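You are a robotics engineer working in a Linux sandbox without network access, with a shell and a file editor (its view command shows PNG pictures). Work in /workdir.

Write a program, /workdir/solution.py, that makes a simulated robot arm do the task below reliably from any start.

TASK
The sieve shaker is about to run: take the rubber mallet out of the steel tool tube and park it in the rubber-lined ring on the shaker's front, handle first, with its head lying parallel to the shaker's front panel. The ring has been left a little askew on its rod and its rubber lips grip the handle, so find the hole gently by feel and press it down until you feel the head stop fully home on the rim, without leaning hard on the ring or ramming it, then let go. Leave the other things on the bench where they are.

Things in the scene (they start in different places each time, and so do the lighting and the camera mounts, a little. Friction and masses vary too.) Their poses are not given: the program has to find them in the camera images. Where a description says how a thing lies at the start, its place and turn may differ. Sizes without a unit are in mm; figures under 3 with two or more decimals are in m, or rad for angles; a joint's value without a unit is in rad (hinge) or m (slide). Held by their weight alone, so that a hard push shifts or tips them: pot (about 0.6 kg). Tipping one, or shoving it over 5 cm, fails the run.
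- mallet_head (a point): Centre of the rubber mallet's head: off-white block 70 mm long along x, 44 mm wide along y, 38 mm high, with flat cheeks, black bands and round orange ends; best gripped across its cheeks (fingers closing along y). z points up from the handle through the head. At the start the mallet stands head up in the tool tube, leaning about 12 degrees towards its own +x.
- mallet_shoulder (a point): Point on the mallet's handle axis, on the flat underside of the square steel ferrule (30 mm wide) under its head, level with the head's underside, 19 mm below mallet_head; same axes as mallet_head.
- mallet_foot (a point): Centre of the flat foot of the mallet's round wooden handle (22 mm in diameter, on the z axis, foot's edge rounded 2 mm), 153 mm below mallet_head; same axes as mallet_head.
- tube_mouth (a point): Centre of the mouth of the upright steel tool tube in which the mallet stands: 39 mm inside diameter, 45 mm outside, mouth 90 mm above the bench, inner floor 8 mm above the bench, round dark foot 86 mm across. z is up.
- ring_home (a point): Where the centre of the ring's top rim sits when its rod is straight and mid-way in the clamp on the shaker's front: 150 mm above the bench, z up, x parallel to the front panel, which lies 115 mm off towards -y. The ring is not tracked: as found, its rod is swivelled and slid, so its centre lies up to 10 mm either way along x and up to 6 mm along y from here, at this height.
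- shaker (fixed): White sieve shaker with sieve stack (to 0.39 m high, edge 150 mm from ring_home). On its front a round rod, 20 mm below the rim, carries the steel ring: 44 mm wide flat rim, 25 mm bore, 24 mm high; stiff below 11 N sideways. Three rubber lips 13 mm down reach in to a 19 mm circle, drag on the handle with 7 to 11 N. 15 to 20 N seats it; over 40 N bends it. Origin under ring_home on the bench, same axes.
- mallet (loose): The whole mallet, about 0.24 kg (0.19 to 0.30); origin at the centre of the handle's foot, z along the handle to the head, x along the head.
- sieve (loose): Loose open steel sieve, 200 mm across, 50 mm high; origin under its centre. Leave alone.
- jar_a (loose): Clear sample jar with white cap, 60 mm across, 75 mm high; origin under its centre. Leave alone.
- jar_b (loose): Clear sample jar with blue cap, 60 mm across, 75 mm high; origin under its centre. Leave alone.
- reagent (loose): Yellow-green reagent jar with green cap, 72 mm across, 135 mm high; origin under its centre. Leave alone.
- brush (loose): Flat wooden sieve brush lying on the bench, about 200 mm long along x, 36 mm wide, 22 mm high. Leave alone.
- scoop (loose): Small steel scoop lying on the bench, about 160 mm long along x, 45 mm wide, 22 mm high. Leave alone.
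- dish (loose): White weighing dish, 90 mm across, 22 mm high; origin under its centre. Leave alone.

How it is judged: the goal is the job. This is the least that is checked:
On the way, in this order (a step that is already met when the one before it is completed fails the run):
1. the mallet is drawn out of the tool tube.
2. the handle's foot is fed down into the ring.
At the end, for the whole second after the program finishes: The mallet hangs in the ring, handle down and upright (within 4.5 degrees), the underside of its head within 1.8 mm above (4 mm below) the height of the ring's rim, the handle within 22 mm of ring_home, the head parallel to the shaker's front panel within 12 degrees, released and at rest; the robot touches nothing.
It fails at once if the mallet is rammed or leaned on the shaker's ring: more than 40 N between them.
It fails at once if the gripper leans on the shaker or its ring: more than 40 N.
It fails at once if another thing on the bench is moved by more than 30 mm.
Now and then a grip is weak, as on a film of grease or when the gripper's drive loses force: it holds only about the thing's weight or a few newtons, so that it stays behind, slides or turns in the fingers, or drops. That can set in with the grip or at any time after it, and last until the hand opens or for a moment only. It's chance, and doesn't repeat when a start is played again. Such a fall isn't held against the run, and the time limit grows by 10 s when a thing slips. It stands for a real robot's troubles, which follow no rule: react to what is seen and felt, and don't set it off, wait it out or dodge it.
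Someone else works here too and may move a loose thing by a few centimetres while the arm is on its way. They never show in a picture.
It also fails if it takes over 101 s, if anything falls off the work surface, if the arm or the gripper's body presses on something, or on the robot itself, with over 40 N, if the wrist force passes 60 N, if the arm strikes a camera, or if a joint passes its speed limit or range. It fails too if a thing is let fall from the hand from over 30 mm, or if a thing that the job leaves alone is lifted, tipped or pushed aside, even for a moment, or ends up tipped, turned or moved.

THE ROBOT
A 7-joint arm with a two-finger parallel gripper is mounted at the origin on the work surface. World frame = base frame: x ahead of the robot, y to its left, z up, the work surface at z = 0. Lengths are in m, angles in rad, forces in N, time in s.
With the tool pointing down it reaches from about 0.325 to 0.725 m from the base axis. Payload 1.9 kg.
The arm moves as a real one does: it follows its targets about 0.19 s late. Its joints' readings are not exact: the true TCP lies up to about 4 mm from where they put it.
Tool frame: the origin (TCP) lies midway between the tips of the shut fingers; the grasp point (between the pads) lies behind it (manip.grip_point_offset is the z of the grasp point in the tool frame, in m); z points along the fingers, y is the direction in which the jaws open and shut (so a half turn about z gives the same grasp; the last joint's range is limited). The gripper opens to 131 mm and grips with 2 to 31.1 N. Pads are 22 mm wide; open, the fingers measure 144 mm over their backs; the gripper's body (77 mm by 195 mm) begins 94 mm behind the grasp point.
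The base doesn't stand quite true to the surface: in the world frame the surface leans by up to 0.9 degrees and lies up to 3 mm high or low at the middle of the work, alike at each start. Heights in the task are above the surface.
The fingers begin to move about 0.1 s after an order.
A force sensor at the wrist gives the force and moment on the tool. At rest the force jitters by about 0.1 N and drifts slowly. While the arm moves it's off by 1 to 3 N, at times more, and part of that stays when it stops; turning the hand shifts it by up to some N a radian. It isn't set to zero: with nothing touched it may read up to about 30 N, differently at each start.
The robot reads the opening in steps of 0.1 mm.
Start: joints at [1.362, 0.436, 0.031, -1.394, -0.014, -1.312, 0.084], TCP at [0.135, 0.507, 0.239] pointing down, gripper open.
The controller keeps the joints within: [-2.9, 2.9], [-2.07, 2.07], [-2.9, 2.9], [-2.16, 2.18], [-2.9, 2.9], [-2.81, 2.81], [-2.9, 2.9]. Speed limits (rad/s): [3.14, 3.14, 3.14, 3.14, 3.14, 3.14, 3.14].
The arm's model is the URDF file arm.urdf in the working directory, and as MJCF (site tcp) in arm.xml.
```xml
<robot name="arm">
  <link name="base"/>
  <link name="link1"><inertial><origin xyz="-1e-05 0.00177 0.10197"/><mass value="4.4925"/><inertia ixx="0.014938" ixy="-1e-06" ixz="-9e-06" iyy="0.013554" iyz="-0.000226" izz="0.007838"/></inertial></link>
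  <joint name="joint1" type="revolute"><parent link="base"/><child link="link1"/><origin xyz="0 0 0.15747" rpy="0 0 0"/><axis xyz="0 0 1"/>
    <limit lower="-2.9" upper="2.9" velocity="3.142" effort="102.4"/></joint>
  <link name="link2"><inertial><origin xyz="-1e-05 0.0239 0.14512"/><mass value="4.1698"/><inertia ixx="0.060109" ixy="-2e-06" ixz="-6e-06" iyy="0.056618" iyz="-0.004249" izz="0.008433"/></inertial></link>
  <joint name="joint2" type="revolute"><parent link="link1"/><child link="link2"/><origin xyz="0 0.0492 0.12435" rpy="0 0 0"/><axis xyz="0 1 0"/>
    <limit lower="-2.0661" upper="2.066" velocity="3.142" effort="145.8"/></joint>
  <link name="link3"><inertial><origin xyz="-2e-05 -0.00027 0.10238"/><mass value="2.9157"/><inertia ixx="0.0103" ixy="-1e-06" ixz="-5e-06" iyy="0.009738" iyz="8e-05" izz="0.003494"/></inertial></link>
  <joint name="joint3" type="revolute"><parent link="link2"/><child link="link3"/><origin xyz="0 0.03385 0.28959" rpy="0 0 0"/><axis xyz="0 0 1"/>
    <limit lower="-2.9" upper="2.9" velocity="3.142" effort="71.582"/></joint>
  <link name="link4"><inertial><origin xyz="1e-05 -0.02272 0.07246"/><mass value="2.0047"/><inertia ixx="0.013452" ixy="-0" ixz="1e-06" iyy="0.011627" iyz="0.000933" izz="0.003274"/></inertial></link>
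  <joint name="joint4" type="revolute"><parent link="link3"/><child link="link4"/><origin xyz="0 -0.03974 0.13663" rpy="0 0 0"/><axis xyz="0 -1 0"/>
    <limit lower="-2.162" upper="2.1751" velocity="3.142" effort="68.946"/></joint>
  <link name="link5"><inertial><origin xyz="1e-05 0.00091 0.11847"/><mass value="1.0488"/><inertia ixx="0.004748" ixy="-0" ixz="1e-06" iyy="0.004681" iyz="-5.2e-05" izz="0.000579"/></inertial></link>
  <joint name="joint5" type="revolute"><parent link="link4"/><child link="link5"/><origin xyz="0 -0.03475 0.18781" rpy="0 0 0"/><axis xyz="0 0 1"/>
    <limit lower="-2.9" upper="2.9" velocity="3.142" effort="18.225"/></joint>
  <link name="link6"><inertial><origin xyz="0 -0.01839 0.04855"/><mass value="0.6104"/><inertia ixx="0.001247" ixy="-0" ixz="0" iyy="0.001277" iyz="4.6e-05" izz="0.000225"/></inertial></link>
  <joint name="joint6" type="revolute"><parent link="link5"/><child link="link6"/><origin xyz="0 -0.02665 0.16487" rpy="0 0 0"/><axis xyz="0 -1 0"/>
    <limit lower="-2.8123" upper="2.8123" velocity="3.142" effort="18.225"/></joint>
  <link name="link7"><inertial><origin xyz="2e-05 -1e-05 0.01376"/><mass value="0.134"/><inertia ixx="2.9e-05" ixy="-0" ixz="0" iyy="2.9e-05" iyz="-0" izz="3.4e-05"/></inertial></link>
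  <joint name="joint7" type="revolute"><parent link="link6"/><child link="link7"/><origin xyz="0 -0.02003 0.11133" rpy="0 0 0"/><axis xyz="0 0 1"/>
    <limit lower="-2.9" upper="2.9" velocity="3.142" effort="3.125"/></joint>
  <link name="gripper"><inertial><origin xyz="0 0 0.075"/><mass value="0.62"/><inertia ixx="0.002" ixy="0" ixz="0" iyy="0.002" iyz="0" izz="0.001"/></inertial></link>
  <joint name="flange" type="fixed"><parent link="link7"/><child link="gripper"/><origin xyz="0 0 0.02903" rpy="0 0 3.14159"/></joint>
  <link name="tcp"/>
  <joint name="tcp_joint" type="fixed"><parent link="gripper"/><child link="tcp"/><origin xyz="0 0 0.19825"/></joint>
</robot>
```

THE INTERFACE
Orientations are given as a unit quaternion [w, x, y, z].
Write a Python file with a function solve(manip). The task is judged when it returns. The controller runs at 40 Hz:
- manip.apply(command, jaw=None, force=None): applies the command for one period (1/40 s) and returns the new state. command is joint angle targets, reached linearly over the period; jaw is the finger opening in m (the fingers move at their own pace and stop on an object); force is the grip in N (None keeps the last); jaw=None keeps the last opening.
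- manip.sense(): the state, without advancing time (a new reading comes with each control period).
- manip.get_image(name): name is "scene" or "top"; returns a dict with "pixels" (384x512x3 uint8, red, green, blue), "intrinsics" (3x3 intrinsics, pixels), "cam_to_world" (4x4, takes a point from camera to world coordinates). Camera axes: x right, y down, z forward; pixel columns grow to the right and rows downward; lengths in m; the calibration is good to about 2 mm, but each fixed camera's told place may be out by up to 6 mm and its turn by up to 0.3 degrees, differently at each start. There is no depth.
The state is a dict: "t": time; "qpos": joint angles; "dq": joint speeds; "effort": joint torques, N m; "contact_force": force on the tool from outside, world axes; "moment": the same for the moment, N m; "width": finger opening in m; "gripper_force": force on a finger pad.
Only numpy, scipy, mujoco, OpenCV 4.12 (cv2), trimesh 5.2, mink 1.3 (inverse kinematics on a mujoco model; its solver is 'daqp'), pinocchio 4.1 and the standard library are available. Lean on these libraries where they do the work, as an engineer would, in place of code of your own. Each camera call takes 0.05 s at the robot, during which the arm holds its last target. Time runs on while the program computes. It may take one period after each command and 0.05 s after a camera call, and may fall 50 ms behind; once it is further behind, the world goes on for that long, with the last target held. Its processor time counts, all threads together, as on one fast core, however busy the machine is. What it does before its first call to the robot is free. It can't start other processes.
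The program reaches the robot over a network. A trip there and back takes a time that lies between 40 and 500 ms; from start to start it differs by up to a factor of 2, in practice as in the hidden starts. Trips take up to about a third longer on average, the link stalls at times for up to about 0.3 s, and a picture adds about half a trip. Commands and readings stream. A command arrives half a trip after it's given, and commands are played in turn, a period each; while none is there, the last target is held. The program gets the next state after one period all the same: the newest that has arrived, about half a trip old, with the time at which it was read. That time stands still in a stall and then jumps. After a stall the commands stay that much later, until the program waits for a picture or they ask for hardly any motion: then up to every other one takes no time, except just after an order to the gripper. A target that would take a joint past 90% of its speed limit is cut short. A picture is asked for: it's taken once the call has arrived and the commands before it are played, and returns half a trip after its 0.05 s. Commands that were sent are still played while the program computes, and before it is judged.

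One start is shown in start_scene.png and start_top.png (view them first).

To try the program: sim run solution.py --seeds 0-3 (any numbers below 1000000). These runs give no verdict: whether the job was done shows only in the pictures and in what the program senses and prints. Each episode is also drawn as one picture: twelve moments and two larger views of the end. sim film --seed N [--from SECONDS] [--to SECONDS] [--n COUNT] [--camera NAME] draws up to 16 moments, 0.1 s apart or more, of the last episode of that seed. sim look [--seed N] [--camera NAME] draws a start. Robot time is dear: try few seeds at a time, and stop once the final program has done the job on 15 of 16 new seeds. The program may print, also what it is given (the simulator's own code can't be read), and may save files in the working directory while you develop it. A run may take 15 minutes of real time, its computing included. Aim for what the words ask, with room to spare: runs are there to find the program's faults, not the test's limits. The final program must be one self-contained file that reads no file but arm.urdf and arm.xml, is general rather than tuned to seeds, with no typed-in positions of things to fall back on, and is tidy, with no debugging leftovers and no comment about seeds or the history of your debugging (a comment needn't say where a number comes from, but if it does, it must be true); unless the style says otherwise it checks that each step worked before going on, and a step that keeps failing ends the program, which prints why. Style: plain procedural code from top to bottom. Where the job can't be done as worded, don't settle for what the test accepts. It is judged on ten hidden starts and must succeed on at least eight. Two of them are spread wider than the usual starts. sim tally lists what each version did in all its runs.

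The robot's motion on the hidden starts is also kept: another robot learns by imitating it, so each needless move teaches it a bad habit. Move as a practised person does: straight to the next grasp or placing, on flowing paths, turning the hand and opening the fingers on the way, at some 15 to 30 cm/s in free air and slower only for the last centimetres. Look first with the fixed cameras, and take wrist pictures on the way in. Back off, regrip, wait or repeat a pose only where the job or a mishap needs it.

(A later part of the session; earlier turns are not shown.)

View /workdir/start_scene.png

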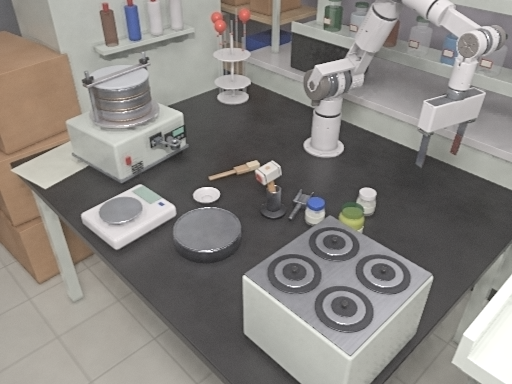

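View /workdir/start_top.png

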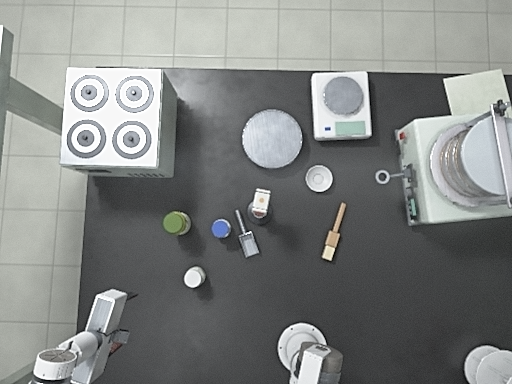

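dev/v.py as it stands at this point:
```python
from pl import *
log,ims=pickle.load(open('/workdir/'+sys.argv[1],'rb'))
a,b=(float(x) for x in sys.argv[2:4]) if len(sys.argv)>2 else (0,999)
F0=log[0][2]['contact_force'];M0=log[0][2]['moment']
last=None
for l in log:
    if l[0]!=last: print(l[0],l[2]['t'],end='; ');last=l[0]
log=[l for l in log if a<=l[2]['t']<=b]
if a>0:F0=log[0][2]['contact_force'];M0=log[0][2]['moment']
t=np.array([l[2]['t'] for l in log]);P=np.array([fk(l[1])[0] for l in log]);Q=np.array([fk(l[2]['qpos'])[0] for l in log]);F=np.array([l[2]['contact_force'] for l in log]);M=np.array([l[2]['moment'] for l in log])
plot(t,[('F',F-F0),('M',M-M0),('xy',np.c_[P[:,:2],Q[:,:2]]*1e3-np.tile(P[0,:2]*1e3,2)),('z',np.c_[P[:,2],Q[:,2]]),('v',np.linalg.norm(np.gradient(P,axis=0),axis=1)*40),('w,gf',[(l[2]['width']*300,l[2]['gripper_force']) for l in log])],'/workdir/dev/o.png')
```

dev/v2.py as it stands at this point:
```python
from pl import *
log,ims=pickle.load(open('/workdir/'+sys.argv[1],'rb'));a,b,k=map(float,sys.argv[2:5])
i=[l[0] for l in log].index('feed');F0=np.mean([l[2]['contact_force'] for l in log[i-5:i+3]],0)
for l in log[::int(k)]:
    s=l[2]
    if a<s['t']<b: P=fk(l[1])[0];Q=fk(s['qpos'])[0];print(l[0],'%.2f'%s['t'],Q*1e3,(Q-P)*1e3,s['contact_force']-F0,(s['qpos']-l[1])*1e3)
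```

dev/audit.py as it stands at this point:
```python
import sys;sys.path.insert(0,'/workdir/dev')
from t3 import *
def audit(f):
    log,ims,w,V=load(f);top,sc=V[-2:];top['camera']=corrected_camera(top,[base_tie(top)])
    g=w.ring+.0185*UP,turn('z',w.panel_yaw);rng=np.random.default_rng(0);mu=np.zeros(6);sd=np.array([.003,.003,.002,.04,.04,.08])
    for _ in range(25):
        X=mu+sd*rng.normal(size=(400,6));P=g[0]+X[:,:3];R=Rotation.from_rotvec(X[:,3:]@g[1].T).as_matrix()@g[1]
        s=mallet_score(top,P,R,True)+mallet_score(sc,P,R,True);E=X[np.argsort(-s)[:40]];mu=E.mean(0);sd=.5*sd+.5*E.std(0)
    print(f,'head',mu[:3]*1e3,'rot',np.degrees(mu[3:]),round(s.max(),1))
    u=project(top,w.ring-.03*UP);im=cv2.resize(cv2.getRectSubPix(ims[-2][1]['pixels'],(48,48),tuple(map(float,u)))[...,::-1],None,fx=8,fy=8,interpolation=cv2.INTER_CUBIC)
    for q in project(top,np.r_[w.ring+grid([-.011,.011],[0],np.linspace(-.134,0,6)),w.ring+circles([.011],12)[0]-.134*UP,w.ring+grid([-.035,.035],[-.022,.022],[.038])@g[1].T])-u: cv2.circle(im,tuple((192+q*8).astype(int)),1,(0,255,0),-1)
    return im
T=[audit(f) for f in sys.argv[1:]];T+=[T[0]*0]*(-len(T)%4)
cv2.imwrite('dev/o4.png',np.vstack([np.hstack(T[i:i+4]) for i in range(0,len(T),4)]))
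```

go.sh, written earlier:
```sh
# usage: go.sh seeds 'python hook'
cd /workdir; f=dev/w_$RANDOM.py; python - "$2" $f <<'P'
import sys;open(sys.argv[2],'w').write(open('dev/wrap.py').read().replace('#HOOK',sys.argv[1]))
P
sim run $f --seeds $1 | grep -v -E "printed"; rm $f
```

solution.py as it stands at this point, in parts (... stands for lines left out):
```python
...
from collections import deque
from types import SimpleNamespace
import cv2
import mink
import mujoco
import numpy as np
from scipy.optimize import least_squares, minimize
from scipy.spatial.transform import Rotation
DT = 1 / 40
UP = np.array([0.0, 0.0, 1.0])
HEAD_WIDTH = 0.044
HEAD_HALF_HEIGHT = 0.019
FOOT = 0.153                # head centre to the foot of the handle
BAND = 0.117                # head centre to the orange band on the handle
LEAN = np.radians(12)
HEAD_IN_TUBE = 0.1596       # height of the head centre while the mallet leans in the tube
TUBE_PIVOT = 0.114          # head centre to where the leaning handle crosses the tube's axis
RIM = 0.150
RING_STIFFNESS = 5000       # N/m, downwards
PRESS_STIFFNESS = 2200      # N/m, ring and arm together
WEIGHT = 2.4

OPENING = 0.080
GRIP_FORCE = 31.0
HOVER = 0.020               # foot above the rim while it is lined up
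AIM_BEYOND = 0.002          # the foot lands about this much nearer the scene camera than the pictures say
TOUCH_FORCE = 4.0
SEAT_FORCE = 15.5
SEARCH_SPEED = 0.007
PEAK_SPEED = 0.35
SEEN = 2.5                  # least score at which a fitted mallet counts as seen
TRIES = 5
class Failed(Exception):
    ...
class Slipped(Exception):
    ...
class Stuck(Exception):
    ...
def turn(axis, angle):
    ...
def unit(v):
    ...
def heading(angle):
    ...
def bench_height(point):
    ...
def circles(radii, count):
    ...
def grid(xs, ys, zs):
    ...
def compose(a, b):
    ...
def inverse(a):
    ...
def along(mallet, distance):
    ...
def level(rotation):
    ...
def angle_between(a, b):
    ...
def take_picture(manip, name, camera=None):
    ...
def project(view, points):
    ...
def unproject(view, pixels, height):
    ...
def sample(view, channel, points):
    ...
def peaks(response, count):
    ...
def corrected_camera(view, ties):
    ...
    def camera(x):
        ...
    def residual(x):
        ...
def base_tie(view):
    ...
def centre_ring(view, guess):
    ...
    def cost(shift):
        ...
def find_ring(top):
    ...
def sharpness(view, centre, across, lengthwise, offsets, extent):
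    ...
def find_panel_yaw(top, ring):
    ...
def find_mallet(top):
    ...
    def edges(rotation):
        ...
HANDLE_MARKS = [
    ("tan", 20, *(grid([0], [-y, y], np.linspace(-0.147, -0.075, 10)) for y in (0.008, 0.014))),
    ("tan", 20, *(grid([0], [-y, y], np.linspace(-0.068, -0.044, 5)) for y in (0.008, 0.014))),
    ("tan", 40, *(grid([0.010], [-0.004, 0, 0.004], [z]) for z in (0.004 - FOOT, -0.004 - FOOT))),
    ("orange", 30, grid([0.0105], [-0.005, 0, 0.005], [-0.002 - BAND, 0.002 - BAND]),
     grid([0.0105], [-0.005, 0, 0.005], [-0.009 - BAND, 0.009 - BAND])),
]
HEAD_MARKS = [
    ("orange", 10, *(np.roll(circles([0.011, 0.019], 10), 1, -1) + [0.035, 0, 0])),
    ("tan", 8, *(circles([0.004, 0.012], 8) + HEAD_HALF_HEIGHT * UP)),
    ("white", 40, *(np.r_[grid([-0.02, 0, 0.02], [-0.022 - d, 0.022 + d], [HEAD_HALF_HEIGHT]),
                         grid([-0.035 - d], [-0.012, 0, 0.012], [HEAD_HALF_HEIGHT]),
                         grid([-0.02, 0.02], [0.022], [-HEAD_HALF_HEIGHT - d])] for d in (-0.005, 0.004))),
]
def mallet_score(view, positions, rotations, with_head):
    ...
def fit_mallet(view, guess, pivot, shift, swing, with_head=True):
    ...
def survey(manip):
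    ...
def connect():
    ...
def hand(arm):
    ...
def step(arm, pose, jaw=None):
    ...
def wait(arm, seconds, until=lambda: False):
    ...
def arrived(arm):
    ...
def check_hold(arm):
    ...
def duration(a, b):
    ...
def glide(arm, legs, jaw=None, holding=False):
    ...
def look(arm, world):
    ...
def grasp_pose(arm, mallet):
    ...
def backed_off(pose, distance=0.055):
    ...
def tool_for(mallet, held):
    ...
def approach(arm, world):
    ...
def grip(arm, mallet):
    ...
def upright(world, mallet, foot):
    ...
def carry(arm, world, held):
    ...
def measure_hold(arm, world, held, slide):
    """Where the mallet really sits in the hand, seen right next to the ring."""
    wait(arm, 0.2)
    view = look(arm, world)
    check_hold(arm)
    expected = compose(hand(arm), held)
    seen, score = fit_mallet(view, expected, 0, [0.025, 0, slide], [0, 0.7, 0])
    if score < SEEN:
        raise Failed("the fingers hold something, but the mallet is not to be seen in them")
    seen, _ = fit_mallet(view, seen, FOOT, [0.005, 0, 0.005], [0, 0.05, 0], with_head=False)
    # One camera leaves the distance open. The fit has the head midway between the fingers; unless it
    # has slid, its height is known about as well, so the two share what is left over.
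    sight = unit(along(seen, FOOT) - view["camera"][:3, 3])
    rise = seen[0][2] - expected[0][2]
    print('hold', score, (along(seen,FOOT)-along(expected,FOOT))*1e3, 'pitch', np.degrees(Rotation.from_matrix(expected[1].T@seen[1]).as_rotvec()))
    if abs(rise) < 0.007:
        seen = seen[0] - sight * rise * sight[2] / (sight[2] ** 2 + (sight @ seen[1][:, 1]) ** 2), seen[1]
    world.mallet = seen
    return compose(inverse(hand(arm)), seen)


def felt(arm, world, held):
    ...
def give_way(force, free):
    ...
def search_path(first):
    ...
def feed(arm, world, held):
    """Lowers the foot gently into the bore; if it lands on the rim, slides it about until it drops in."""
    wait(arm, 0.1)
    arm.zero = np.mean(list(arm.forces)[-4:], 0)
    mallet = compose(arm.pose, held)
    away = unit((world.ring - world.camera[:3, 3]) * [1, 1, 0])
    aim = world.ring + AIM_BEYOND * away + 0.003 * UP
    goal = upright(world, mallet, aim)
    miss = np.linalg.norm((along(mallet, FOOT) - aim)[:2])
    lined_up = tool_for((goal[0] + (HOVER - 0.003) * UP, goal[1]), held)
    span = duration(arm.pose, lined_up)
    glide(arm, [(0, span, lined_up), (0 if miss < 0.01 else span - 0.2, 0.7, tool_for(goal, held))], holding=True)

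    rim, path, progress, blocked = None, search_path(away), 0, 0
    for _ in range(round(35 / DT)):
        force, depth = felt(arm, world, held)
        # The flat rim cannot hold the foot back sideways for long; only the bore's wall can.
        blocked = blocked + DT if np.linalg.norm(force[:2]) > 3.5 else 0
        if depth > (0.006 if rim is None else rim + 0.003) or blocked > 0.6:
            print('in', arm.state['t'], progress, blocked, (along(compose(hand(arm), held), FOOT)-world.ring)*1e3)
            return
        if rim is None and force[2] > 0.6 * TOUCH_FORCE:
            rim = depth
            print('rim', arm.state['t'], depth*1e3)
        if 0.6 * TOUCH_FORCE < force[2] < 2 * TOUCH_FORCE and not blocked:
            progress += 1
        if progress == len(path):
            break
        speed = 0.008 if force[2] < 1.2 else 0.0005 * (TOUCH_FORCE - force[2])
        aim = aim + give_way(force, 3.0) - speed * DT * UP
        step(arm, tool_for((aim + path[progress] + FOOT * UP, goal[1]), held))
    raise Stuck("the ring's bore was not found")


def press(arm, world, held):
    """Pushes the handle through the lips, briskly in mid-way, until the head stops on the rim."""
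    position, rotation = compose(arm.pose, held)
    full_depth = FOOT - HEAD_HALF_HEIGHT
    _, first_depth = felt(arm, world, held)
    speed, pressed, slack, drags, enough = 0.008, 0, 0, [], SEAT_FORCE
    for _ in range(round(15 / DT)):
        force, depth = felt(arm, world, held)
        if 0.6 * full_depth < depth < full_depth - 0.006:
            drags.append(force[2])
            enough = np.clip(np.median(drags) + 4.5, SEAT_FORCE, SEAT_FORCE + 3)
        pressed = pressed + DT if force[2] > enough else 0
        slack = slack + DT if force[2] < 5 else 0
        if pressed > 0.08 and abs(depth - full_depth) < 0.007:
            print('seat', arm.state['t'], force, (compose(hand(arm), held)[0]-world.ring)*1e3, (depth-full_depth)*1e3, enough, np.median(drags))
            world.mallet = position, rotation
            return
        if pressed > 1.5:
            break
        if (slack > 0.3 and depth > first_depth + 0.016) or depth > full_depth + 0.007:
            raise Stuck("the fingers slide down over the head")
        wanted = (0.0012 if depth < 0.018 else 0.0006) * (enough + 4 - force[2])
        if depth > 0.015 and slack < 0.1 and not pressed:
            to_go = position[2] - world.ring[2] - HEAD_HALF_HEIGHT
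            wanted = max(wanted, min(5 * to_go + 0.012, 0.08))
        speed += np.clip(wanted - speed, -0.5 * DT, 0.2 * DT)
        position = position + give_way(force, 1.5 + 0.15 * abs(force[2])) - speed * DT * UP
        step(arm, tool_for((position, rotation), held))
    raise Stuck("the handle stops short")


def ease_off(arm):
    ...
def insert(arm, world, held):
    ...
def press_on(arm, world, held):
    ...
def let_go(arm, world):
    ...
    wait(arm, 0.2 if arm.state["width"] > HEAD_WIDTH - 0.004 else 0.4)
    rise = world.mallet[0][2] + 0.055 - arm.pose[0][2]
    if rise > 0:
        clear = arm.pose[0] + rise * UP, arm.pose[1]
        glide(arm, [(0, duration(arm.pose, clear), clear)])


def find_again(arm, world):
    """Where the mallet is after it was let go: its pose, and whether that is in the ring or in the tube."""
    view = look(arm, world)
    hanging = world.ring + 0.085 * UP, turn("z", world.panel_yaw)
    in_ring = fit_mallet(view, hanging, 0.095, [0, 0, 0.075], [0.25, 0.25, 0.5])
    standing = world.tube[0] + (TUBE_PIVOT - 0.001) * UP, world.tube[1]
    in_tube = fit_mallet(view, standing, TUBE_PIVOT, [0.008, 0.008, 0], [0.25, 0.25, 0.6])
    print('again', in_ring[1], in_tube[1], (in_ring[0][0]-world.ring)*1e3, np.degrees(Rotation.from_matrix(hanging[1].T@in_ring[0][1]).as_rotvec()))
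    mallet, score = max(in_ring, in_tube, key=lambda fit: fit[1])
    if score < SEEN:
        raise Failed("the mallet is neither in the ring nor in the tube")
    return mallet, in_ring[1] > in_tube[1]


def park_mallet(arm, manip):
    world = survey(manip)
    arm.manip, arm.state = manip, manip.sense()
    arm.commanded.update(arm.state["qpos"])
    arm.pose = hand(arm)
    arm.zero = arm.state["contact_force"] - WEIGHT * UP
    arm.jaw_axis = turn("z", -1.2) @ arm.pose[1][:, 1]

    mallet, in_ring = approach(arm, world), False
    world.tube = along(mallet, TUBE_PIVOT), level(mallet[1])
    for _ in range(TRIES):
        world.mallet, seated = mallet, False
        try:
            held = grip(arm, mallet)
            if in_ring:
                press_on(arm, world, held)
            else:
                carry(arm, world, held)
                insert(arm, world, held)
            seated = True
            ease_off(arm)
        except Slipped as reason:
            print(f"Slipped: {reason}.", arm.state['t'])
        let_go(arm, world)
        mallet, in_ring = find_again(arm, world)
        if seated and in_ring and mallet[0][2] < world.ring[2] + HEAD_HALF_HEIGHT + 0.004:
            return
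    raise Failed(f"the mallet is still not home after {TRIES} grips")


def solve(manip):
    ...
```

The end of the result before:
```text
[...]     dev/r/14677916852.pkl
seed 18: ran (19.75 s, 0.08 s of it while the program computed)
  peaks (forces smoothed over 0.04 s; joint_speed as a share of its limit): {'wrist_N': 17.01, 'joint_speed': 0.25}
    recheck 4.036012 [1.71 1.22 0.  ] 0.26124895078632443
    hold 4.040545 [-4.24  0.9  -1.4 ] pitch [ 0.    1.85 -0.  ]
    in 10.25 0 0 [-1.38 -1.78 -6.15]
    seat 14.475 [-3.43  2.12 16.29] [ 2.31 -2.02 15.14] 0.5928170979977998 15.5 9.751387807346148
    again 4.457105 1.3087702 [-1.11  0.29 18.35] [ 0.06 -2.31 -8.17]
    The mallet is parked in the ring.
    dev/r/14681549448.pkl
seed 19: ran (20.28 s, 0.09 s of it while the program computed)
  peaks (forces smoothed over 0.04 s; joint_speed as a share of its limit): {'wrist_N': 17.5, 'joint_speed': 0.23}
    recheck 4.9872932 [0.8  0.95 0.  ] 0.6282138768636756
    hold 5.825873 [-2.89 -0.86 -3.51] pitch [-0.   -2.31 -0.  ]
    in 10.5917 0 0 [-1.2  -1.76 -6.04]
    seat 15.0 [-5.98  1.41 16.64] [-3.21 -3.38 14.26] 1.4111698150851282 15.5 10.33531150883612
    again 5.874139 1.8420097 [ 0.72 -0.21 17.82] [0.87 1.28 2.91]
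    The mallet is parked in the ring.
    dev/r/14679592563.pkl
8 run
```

```bash
cd /workdir/dev; python v.py dev/r/14698398911.pkl 9.5 19; cp o.png o2.png;  python v2.py dev/r/14698398911.pkl 10.3 16 6; python v2.py dev/r/14643054646.pkl 5.6 6.8 2; cd ..; python dev/audit.py dev/r/146*; sim film --seed 6 --from 5.2 --to 6.7 --n 8
```

View /workdir/dev/o2.png

View /workdir/dev/o4.png

```text
approach 0.725; grip 4.7583; carry 6.05; measure_hold 8.3083; feed 8.8833; press 11.2417; ease_off 13.7333; measure_hold 14.3083; insert 14.8667; measure_hold 15.575; feed 16.125; press 18.475; ease_off 23.0; let_go 23.5417; feed 10.33 [ 549.58 -196.2   291.56] [0.05 0.04 3.33] [0.4  0.35 0.04] [ 0.11 -1.37 -0.01  7.56 -0.06 -8.82  0.19]
feed 10.48 [ 549.71 -196.25  290.59] [ 0.18 -0.    3.56] [0.2  0.71 0.9 ] [ 0.12 -1.57 -0.01  7.82 -0.09 -8.74  0.28]
feed 10.63 [ 550.15 -196.36  290.15] [ 0.62 -0.12  3.97] [0.11 0.53 2.67] [ 0.2  -2.07 -0.07  7.84 -0.08 -7.39  0.25]
feed 10.78 [ 550.55 -196.42  289.6 ] [1.5  0.55 3.49] [0.32 0.76 4.65] [ 2.   -1.6  -0.15  6.72 -0.45 -4.22  1.98]
feed 10.92 [ 550.64 -196.45  288.64] [2.18 1.39 2.44] [0.06 1.19 6.32] [ 4.18 -0.61 -0.33  4.95 -0.96 -1.05  3.97]
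feed 11.07 [ 549.9  -196.48  287.06] [2.03 2.23 0.72] [0.31 0.54 5.31] [ 5.45  0.9  -0.29  2.74 -0.96  0.23  5.34]
feed 11.22 [ 549.26 -196.87  286.45] [1.99 2.71 0.01] [0.55 1.59 5.78] [ 5.86  1.52 -0.17  1.91 -0.48  0.58  5.85]
press 11.37 [ 548.81 -197.29  286.08] [1.53 2.29 2.06] [0.61 2.   5.35] [ 4.21  0.45  0.15  6.59  0.31 -5.92  4.37]
press 11.53 [ 548.26 -197.91  285.73] [0.98 1.67 4.27] [0.97 2.21 5.55] [  2.19  -0.73   0.43  11.58   1.14 -12.86   2.52]
press 11.68 [ 547.63 -198.31  284.88] [0.35 1.27 5.94] [0.49 2.41 5.28] [  0.91  -2.27   0.5   14.35   1.55 -17.66   1.28]
press 11.83 [ 547.71 -198.32  283.65] [0.43 1.25 7.22] [0.55 2.75 7.46] [  0.72  -3.87   0.54  15.43   1.86 -18.81   1.1 ]
press 11.98 [ 548.12 -198.32  282.79] [0.84 1.21 8.41] [-0.56  4.1  10.47] [  0.75  -5.48   0.56  15.95   2.02 -18.31   1.21]
press 12.13 [ 548.55 -198.33  281.97] [1.33 1.07 9.06] [-1.23  4.55 13.8 ] [  0.65  -6.67   0.56  15.49   2.23 -16.29   1.42]
press 12.26 [ 548.93 -198.31  281.32] [1.78 0.92 9.27] [-1.71  5.45 16.85] [  0.49  -7.26   0.6   14.78   2.47 -14.04   1.47]
press 12.43 [ 549.43 -198.32  280.56] [2.39 0.69 8.87] [-2.25  5.56 19.33] [ 0.25 -7.49  0.66 12.66  2.72 -9.5   1.5 ]
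press 12.58 [ 549.95 -198.49  280.2 ] [3.01 0.33 8.47] [-2.06  5.66 20.56] [ 0.   -7.43  0.68 11.02  2.68 -5.33  1.18]
press 12.72 [ 550.13 -198.51  279.93] [3.3  0.11 8.  ] [-2.15  5.66 21.46] [-0.36 -7.11  0.74  9.9   2.87 -2.9   1.13]
press 12.88 [ 550.37 -198.59  279.82] [ 3.62 -0.14  7.56] [-2.06  5.81 21.86] [-0.59 -6.73  0.77  8.9   2.79 -0.5   1.13]
press 13.01 [ 550.36 -198.54  279.75] [ 3.69 -0.26  7.07] [-1.9   5.83 22.08] [-0.7  -6.23  0.77  8.18  2.7   0.72  0.97]
press 13.18 [ 550.34 -198.5   279.79] [ 3.73 -0.36  6.66] [-1.86  5.51 21.99] [-0.72 -5.87  0.74  7.48  2.54  1.8   0.92]
press 13.32 [ 550.29 -198.46  279.91] [ 3.73 -0.45  6.38] [-1.86  5.44 21.57] [-0.72 -5.72  0.73  6.83  2.29  2.71  0.86]
press 13.48 [ 550.11 -198.39  280.02] [ 3.61 -0.48  6.16] [-1.25  5.27 21.25] [-0.73 -5.65  0.74  6.36  2.04  2.94  0.77]
press 13.63 [ 549.95 -198.33  280.12] [ 3.47 -0.47  5.99] [-1.18  4.86 20.93] [-0.65 -5.68  0.74  5.85  1.8   3.14  0.74]
ease_off 13.77 [ 549.83 -198.29  280.22] [ 3.35 -0.46  5.64] [-0.76  4.57 20.33] [-0.55 -5.64  0.7   4.95  1.61  3.89  0.72]
ease_off 13.93 [ 549.73 -198.24  280.35] [ 3.25 -0.41 -0.36] [-0.92  4.48 19.59] [-0.42 -2.73  0.67 -8.19  1.58 19.66  0.36]
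ease_off 14.08 [ 549.64 -198.23  280.49] [ 3.16 -0.4  -1.94] [-0.72  4.48 18.98] [ -0.57  -2.01   0.92 -11.61   1.39  23.47   0.32]
ease_off 14.23 [ 548.93 -198.24  281.72] [ 2.45 -0.41 -0.7 ] [ 0.3   3.93 14.32] [-0.74 -1.9   0.88 -7.14  1.01 15.97 -0.11]
measure_hold 14.38 [ 548.23 -198.25  282.93] [ 1.75 -0.42  0.5 ] [0.92 2.86 9.39] [-0.91 -1.33  0.87 -1.97  0.6   7.66 -0.57]
insert 14.90 [ 547.88 -198.2   283.4 ] [ 1.4  -0.37  0.9 ] [1.1  2.45 7.78] [-0.97 -0.92  0.86  0.21  0.53  3.97 -0.63]
insert 15.04 [ 547.89 -198.2   283.41] [ 1.41 -0.37 -2.49] [1.18 2.43 7.59] [-0.92  0.64  0.79 -7.34  0.64 13.1  -0.87]
insert 15.18 [ 547.87 -198.21  283.41] [  1.39  -0.37 -11.04] [1.13 2.4  7.65] [ -1.     4.2    0.83 -26.8    0.81  36.06  -1.45]
insert 15.34 [ 547.57 -198.2   283.87] [  1.09  -0.37 -19.12] [1.64 2.08 5.78] [ -1.23   7.58   1.09 -44.69   0.64  55.64  -2.01]
insert 15.50 [ 543.34 -199.38  285.78] [ -3.14  -1.55 -20.61] [ 0.14 -0.41  0.39] [ -2.33   8.91  -0.23 -44.58  -2.72  44.17  -2.28]
measure_hold 15.65 [ 544.72 -199.13  295.11] [ -1.76  -1.3  -11.36] [0.47 0.75 1.45] [ -1.47   4.92  -0.45 -24.59  -1.97  24.4   -1.18]
grip 5.64 [592.14 125.21 152.54] [-0.31  0.07  2.83] [0.03 0.24 1.81] [ 0.08 -1.83  0.19  5.25  0.   -8.7   0.  ]
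grip 5.71 [592.43 125.29 151.38] [-0.02  0.15  1.67] [-0.13  0.02  2.  ] [ 0.1  -1.12  0.17  3.04 -0.02 -4.56 -0.01]
grip 5.76 [592.57 125.31 150.95] [0.12 0.16 1.25] [-0.78  0.21  2.27] [ 0.11 -0.93  0.14  2.09 -0.04 -2.79  0.01]
grip 5.80 [592.62 125.31 150.69] [0.17 0.17 0.99] [-0.67 -0.17  2.03] [ 0.1  -0.81  0.13  1.53 -0.05 -1.83 -0.  ]
grip 5.84 [592.62 125.17 150.56] [0.17 0.03 0.85] [-0.53 -0.41  2.62] [ 0.09 -0.74 -0.02  1.2  -0.21 -1.43 -0.35]
grip 5.88 [592.62 125.09 150.58] [ 0.16 -0.05  0.88] [-0.66 -0.82  2.9 ] [-0.01 -0.89 -0.01  0.98 -0.25 -1.26 -0.06]
carry 5.96 [592.66 125.09 150.55] [ 0.21 -0.05  0.73] [0.16 0.74 2.82] [ 0.02 -0.83 -0.    0.65 -0.36 -0.67 -0.12]
carry 6.00 [592.67 125.09 150.54] [ 0.22 -0.05 -0.04] [0.53 1.56 2.47] [-0.01 -0.19 -0.06 -0.51 -0.21  1.22  0.06]
carry 6.06 [590.6  125.46 149.41] [-1.86  0.32 -3.05] [-5.6  -1.88  4.14] [ 0.28  2.11  0.23 -5.11  1.59  2.68  0.17]
carry 6.11 [590.42 125.39 148.73] [-2.03  0.25 -7.08] [-2.06 -0.71  0.46] [  0.83   5.7    0.12 -10.86   0.68  11.18  -0.62]
carry 6.16 [592.03 125.26 148.42] [ -0.37   0.1  -12.38] [-0.33  0.2  -0.9 ] [ -0.5   10.61   0.13 -17.74   1.35  26.98   0.14]
carry 6.21 [592.24 125.1  148.39] [  0.13  -0.12 -19.12] [-0.88 -0.2  -0.02] [ -1.93  18.69   0.88 -23.08   1.68  38.06  -1.26]
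carry 6.25 [592.22 125.32 148.4 ] [  0.8   -0.04 -27.5 ] [-0.55  0.07  0.04] [ -4.89  31.24   2.82 -24.79   3.61  46.24  -3.85]
carry 6.30 [592.3  125.36 148.43] [  2.05  -0.25 -37.4 ] [-0.65  0.12 -1.02] [-10.56  48.95   5.72 -21.39   7.69  50.49  -8.09]
carry 6.35 [592.31 125.18 148.54] [  3.69  -0.77 -48.54] [-0.05  0.1  -2.46] [-18.66  71.52   9.55 -12.76  13.45  49.74 -14.36]
carry 6.40 [592.12 125.2  148.94] [  5.52  -1.18 -60.45] [-0.11 -0.06 -3.96] [-28.57  97.76  14.45   0.36  20.89  44.07 -22.41]
carry 6.46 [592.03 125.23 151.38] [  7.75  -1.64 -71.04] [ 0.5  -0.32 -4.42] [-40.21 124.24  19.85  17.83  30.14  32.79 -31.99]
carry 6.48 [592.02 125.11 153.19] [ 10.2   -2.29 -82.64] [ 0.26  0.47 -4.41] [-53.05 151.61  25.31  33.78  40.69  23.63 -42.65]
carry 6.56 [592.11 124.65 160.53] [ 12.76  -3.27 -88.69] [ 0.35 -0.86 -2.12] [-65.79 171.73  30.1   52.84  50.97   7.   -52.78]
carry 6.60 [591.87 124.24 166.16] [ 14.83  -4.17 -96.1 ] [ 0.28 -1.76 -2.38] [-77.2  190.17  33.78  64.54  61.16  -1.97 -61.99]
carry 6.66 [591.03 124.12 175.6 ] [ 16.02  -4.65 -98.97] [-1.04 -0.34 -1.81] [-84.32 197.9   35.38  69.86  68.77  -8.41 -67.85]
carry 6.71 [590.42 124.76 185.33] [  17.09   -3.91 -100.49] [ 0.02  0.92 -1.86] [-86.84 199.68  35.74  68.11  73.58  -6.79 -69.87]
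carry 6.74 [589.74 125.32 192.6 ] [  17.72   -2.44 -103.15] [ 1.13  1.05 -2.04] [-86.18 200.62  35.37  61.26  76.3    0.72 -68.49]
dev/r/14636057747.pkl head [-0.6 -0.9 -0.6] rot [ 0.1 -0.6  3.6] 11.6
dev/r/14639801538.pkl head [ 1.1 -0.1  1.5] rot [ 2.1 -0.2  0.6] 11.2
dev/r/14642173203.pkl head [-0.5 -1.1  0.4] rot [ 2.1 -0.8  1.9] 8.1
dev/r/14643054646.pkl head [-1.7 -1.6 -1.6] rot [-1.6 -1.1  2. ] 9.7
dev/r/14677916852.pkl head [-0.   0.2 -0.2] rot [-0.6 -0.6 -0.4] 11.6
dev/r/14679592563.pkl head [1.5 0.2 0. ] rot [0.5 1.3 2.3] 11.4
dev/r/14681549448.pkl head [ 0.5 -0.8  1. ] rot [ 2.4 -1.8 -1.7] 9.4
dev/r/14698398911.pkl head [1.1 0.2 0.6] rot [ 0.6 -1.   2.2] 9.6
picture: /workdir/pics/part_1_6.png
```

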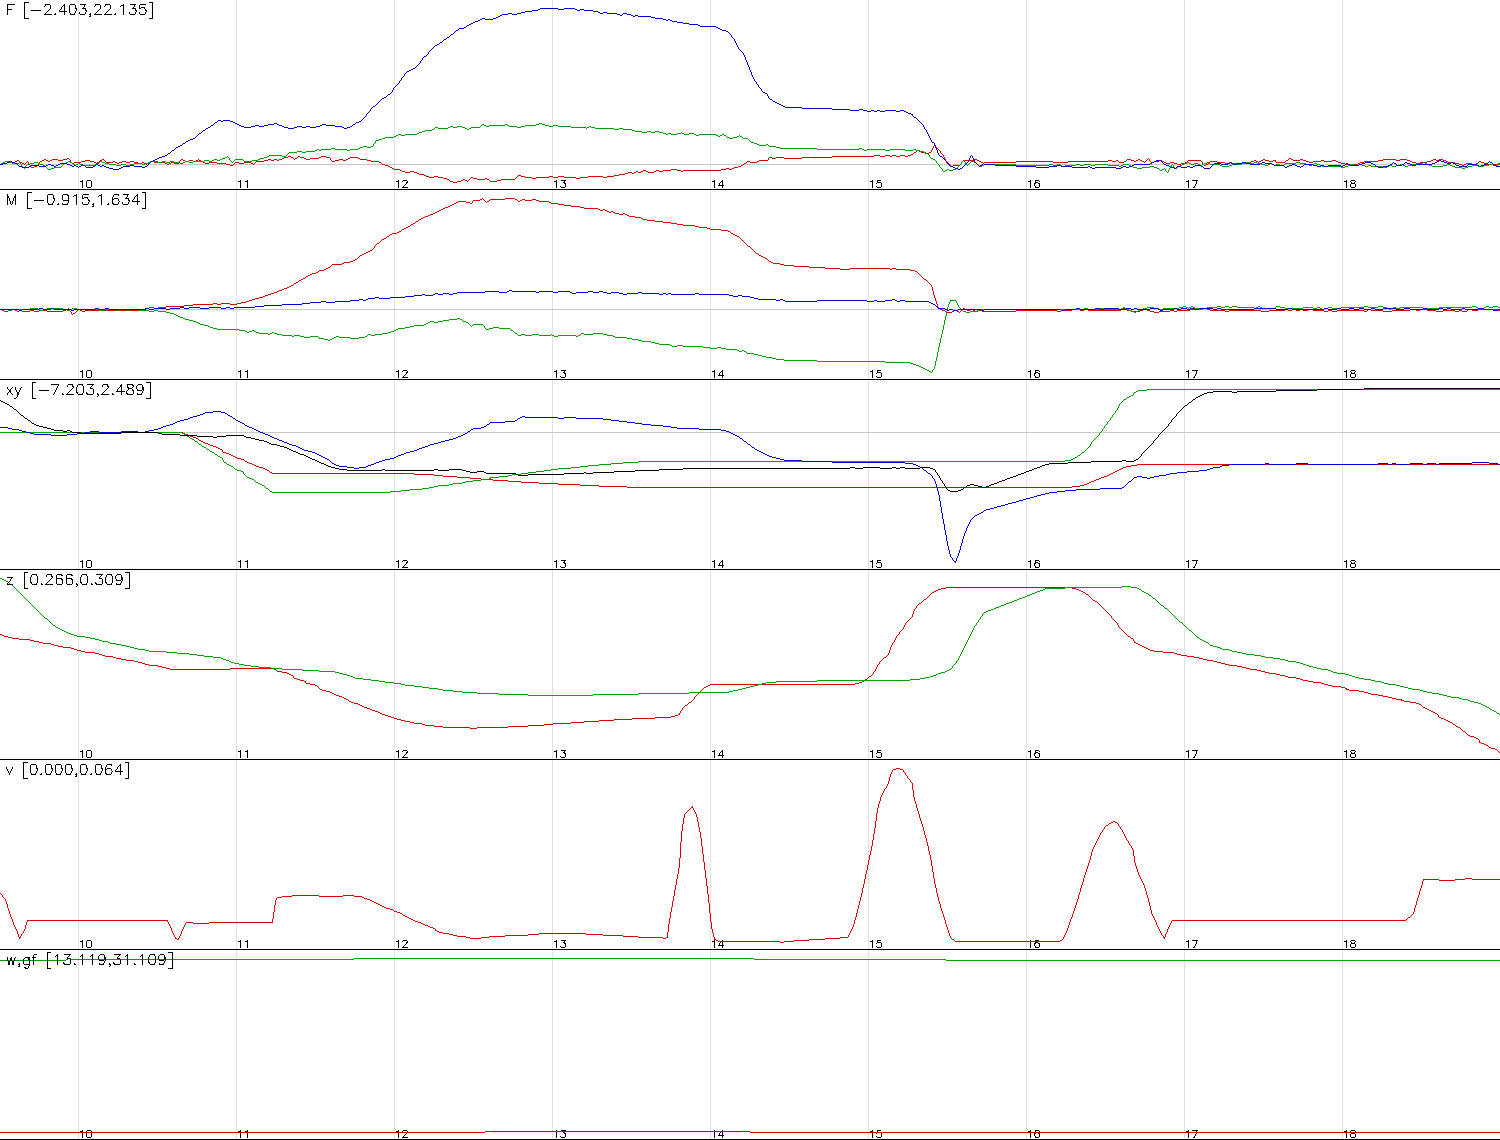

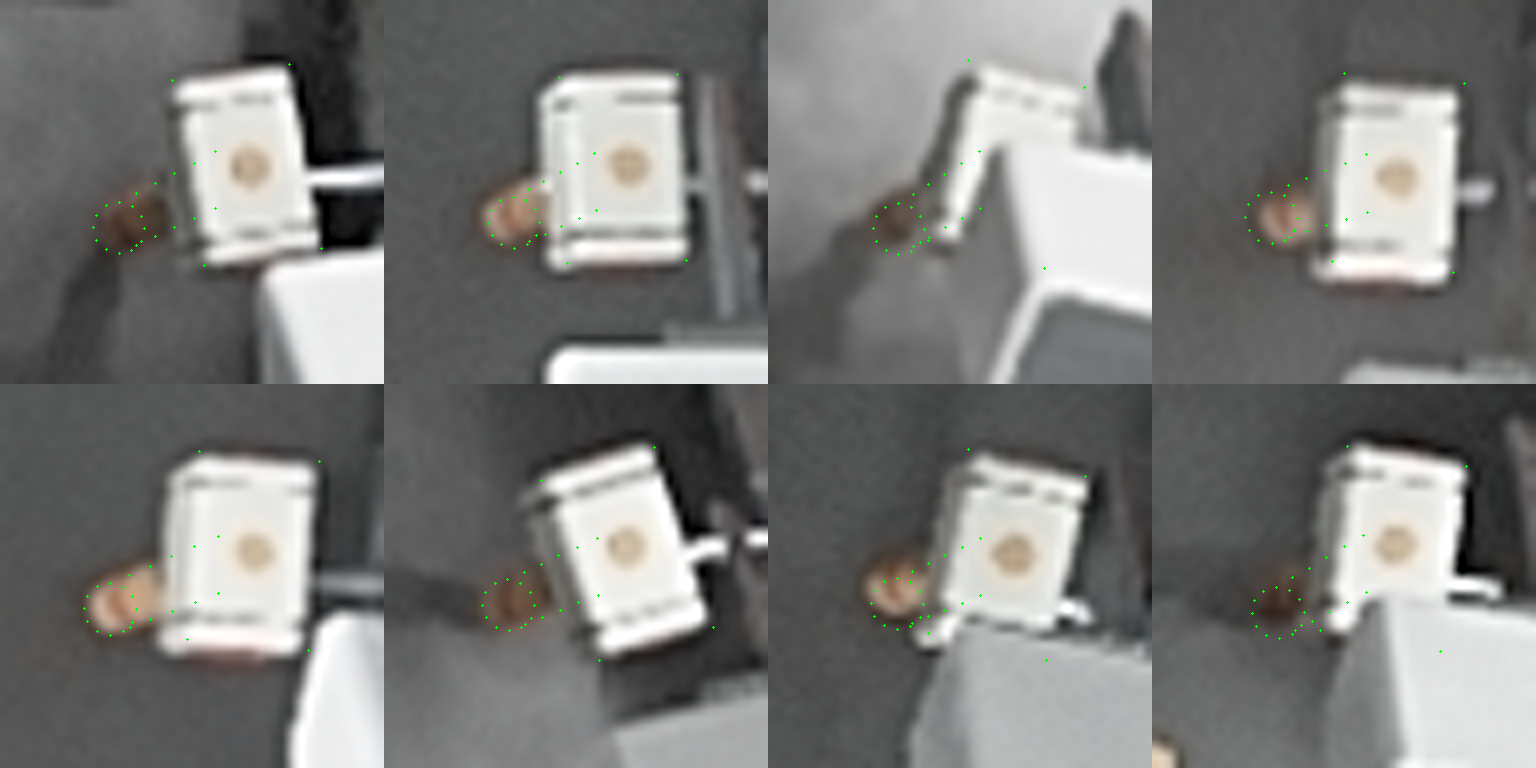

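```bash
cd /workdir; python - <<'E'
s=open('solution.py').read()
def rep(a,b):
    global s
    assert s.count(a)==1,(s.count(a),a);s=s.replace(a,b)
rep('AIM_BEYOND = 0.002 ','AIM_BEYOND = 0.0013')
rep('''has slid, its height is known about as well, so the two share what is left over.''','''has slid, its height is known too, and rather better, so the two share what is left over.''')
rep('abs(rise) < 0.007','abs(rise) < 0.0045')
rep('(sight[2] ** 2 + (sight @','(sight[2] ** 2 + 0.3 * (sight @')
a=s.index('    rim, path, progress, blocked');b=s.index('        if progress == len(path):')
s=s[:a]+'''    path, progress, inside, blocked = search_path(away), 0, 0.006, 0
    for _ in range(round(35 / DT)):
        force, depth = felt(arm, world, held)
        # The flat rim cannot hold the foot back sideways for long; only the bore's wall can.
        blocked = blocked + DT if np.linalg.norm(force[:2]) > 3.5 else 0
        if force[2] > 0.6 * TOUCH_FORCE:
            if inside==.006: print('rim', arm.state['t'], depth*1e3)
            inside = depth + 0.0025
            progress += force[2] < 2 * TOUCH_FORCE and not blocked
        if depth > inside or blocked > 0.6:
            print('in', arm.state['t'], progress, blocked, (along(compose(hand(arm), held), FOOT)-world.ring)*1e3)
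            return
'''+s[b:]
rep('force[2] < 5 else','force[2] < 6.5 else')
rep('pressed > 1.5','pressed > 0.7')
rep('def find_again(arm, world):','def find_again(arm, world, seated):')
rep('0.095, [0, 0, 0.075], [0.25, 0.25, 0.5])','0.095, [0, 0, 0.075], np.array([1, 1, 2]) * (0.04 if seated else 0.25))')
rep('find_again(arm, world)\n','find_again(arm, world, seated)\n')
open('solution.py','w').write(s)
E
(bash dev/go.sh 20 "FAULT=('carry',1,.0465,31.,30)" > dev/a.txt; bash dev/go.sh 21 "FAULT=('press',45,0.,2.)" > dev/b.txt;  bash dev/go.sh 22 "FAULT=('carry',45,0.,2.)" > dev/c.txt; bash dev/go.sh 23 "FAULT=('carry',65,.0465,31.,20)" > dev/d.txt;  bash dev/go.sh 24 "S['AIM_BEYOND']=.008" > dev/e.txt) ; cat dev/[a-e].txt
```

```text
seed 20: ran (25.84 s, 0.19 s of it while the program computed)
  peaks (forces smoothed over 0.04 s; joint_speed as a share of its limit): {'wrist_N': 18.45, 'joint_speed': 0.38}
    recheck 4.7552238 [ 0.13 -0.07  0.  ] 1.728951721595958
    FAULT ('carry', 1, 0.0465, 31.0, 30) 5.8333
    Slipped: the fingers are 36 mm apart, not on the head's cheeks. 7.0417
    again 1.5096824 4.808528 [ 17.02  34.47 113.08] [-14.26   9.97  15.21]
    hold 4.9010434 [-10.54  -0.19   1.6 ] pitch [-0.    3.59 -0.  ]
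    in 15.75 0 0 [-0.74 -1.06 -6.13]
    seat 19.975 [-3.82  2.87 16.48] [ 0.63 -1.62 16.01] -0.3064260139242492 15.527650822581766 11.027650822581766
    again 5.19447 1.3852489 [-0.89  0.28 18.92] [-0.64 -1.73  3.81]
    The mallet is parked in the ring.
    dev/r/14840227193.pkl
seed 20 drawn, picture: /workdir/pics/film_39_20.png
1 run
seed 21: ran (30.35 s, 0.13 s of it while the program computed)
  peaks (forces smoothed over 0.04 s; joint_speed as a share of its limit): {'wrist_N': 15.4, 'joint_speed': 0.41}
    recheck 4.943445 [-2.06 -0.62  0.  ] 2.7804634432024353
    hold 6.116604 [-4.09  0.9  -0.62] pitch [0.   0.38 0.  ]
    in 11.225 0 0 [-0.71 -1.1  -6.2 ]
    FAULT ('press', 45, 0.0, 2.0) 12.325
    Stuck: the fingers slide down over the head.
    hold 4.8423886 [ 1.07 -0.24 81.36] pitch [-0.    1.56 -0.  ]
    Slipped: the mallet is in the ring, but not home. 17.1833
    again 5.0529265 0.77748823 [-4.87 -7.18 93.15] [ 4.27 -2.23 11.75]
    seat 24.9917 [-0.28  2.78 16.05] [ 2.9  -0.48 14.25] 1.5282668637727759 15.5 10.691094265336375
    again 6.509547 0.9223788 [-1.08  0.82 20.76] [-1.14 -2.25  4.58]
    The mallet is parked in the ring.
    dev/r/14904066018.pkl
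seed 21 drawn, picture: /workdir/pics/film_40_21.png
1 run
seed 22: ran (38.09 s, 0.23 s of it while the program computed)
  peaks (forces smoothed over 0.04 s; joint_speed as a share of its limit): {'wrist_N': 36.74, 'joint_speed': 0.28}
    numpy/_core/fromnumeric.py:3860: RuntimeWarning: Mean of empty slice.
      return _methods._mean(a, axis=axis, dtype=dtype,
    numpy/_core/_methods.py:144: RuntimeWarning: invalid value encountered in scalar divide
      ret = ret.dtype.type(ret / rcount)
    recheck 5.668256 [-0.49  1.74  0.  ] 2.3889341270877753
    FAULT ('carry', 45, 0.0, 2.0) 6.0583
    hold 6.8034205 [-1.32 -0.08 -0.18] pitch [ 0.   -0.31 -0.  ]
    in 11.2 0 0 [-0.71 -1.05 -6.11]
    Stuck: the fingers slide down over the head.
    hold 5.923252 [ 0.29  0.02 18.82] pitch [ 0.    1.12 -0.  ]
    Slipped: the mallet is in the ring, but not home. 13.375
    again 6.558982 0.5533165 [-21.79  25.05 137.95] [-10.38  -7.24   5.23]
    Slipped: the fingers are 37 mm apart, not on the head's cheeks. 16.1417
    again 5.6169915 0.6535822 [  5.31  20.48 128.06] [-8.39  2.35 -4.81]
    Slipped: the handle stops short. 23.575
    again 5.3155737 0.6336485 [-1.21  0.41 24.46] [-0.77 -1.98 -2.55]
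    seat 27.7667 [-2.43  0.61 16.09] [ 0.88  0.18 20.83] -5.053894757746313 15.5 7.65860494859606
    again 5.176275 0.6142489 [-0.36  0.43 23.92] [-0.74 -0.59 -3.99]
    seat 32.7333 [-3.38 -0.85 16.42] [ 0.55 -0.03 20.1 ] -4.382073088098376 15.5 nan
    again 5.168448 0.6996186 [-0.6   0.7  24.09] [-1.21 -0.96 -2.37]
    Stopped: the mallet is still not home after 5 grips.
    dev/r/14988475619.pkl
seed 22 drawn, picture: /workdir/pics/film_41_22.png
1 run
seed 23: ran (12.73 s, 0.11 s of it while the program computed)
  peaks (forces smoothed over 0.04 s; joint_speed as a share of its limit): {'wrist_N': 4.18, 'joint_speed': 0.3}
    recheck 4.6668463 [-0.85  2.5  -0.  ] 0.7118935965043393
    FAULT ('carry', 65, 0.0465, 31.0, 20) 6.675
    Slipped: the fingers are 36 mm apart, not on the head's cheeks. 7.775
    again 1.1655283 0.5727954 [-24.45  19.11 119.45] [ -7.46 -11.26  13.96]
    Stopped: the mallet is neither in the ring nor in the tube.
    dev/r/15015374760.pkl
seed 23 drawn, picture: /workdir/pics/film_42_23.png
1 run
seed 24: ran (21.42 s, 0.2 s of it while the program computed)
  peaks (forces smoothed over 0.04 s; joint_speed as a share of its limit): {'wrist_N': 18.75, 'joint_speed': 0.4}
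    recheck 3.4510815 [0.67 1.71 0.  ] 2.7357187426790133
    hold 6.455696 [-6.71  0.23 -1.24] pitch [0.   1.73 0.  ]
    in 11.4583 0 0 [-4.4  -6.18 -6.24]
    seat 15.5917 [-2.55  5.85 17.43] [-1.37 -3.28 15.82] -0.3094863236674239 16.474976790796926 11.974976790796926
    again 5.323061 1.436408 [-0.48  0.07 21.8 ] [-0.13 -0.87  4.58]
    The mallet is parked in the ring.
    dev/r/15054472045.pkl
seed 24 drawn, picture: /workdir/pics/film_43_24.png
1 run
```

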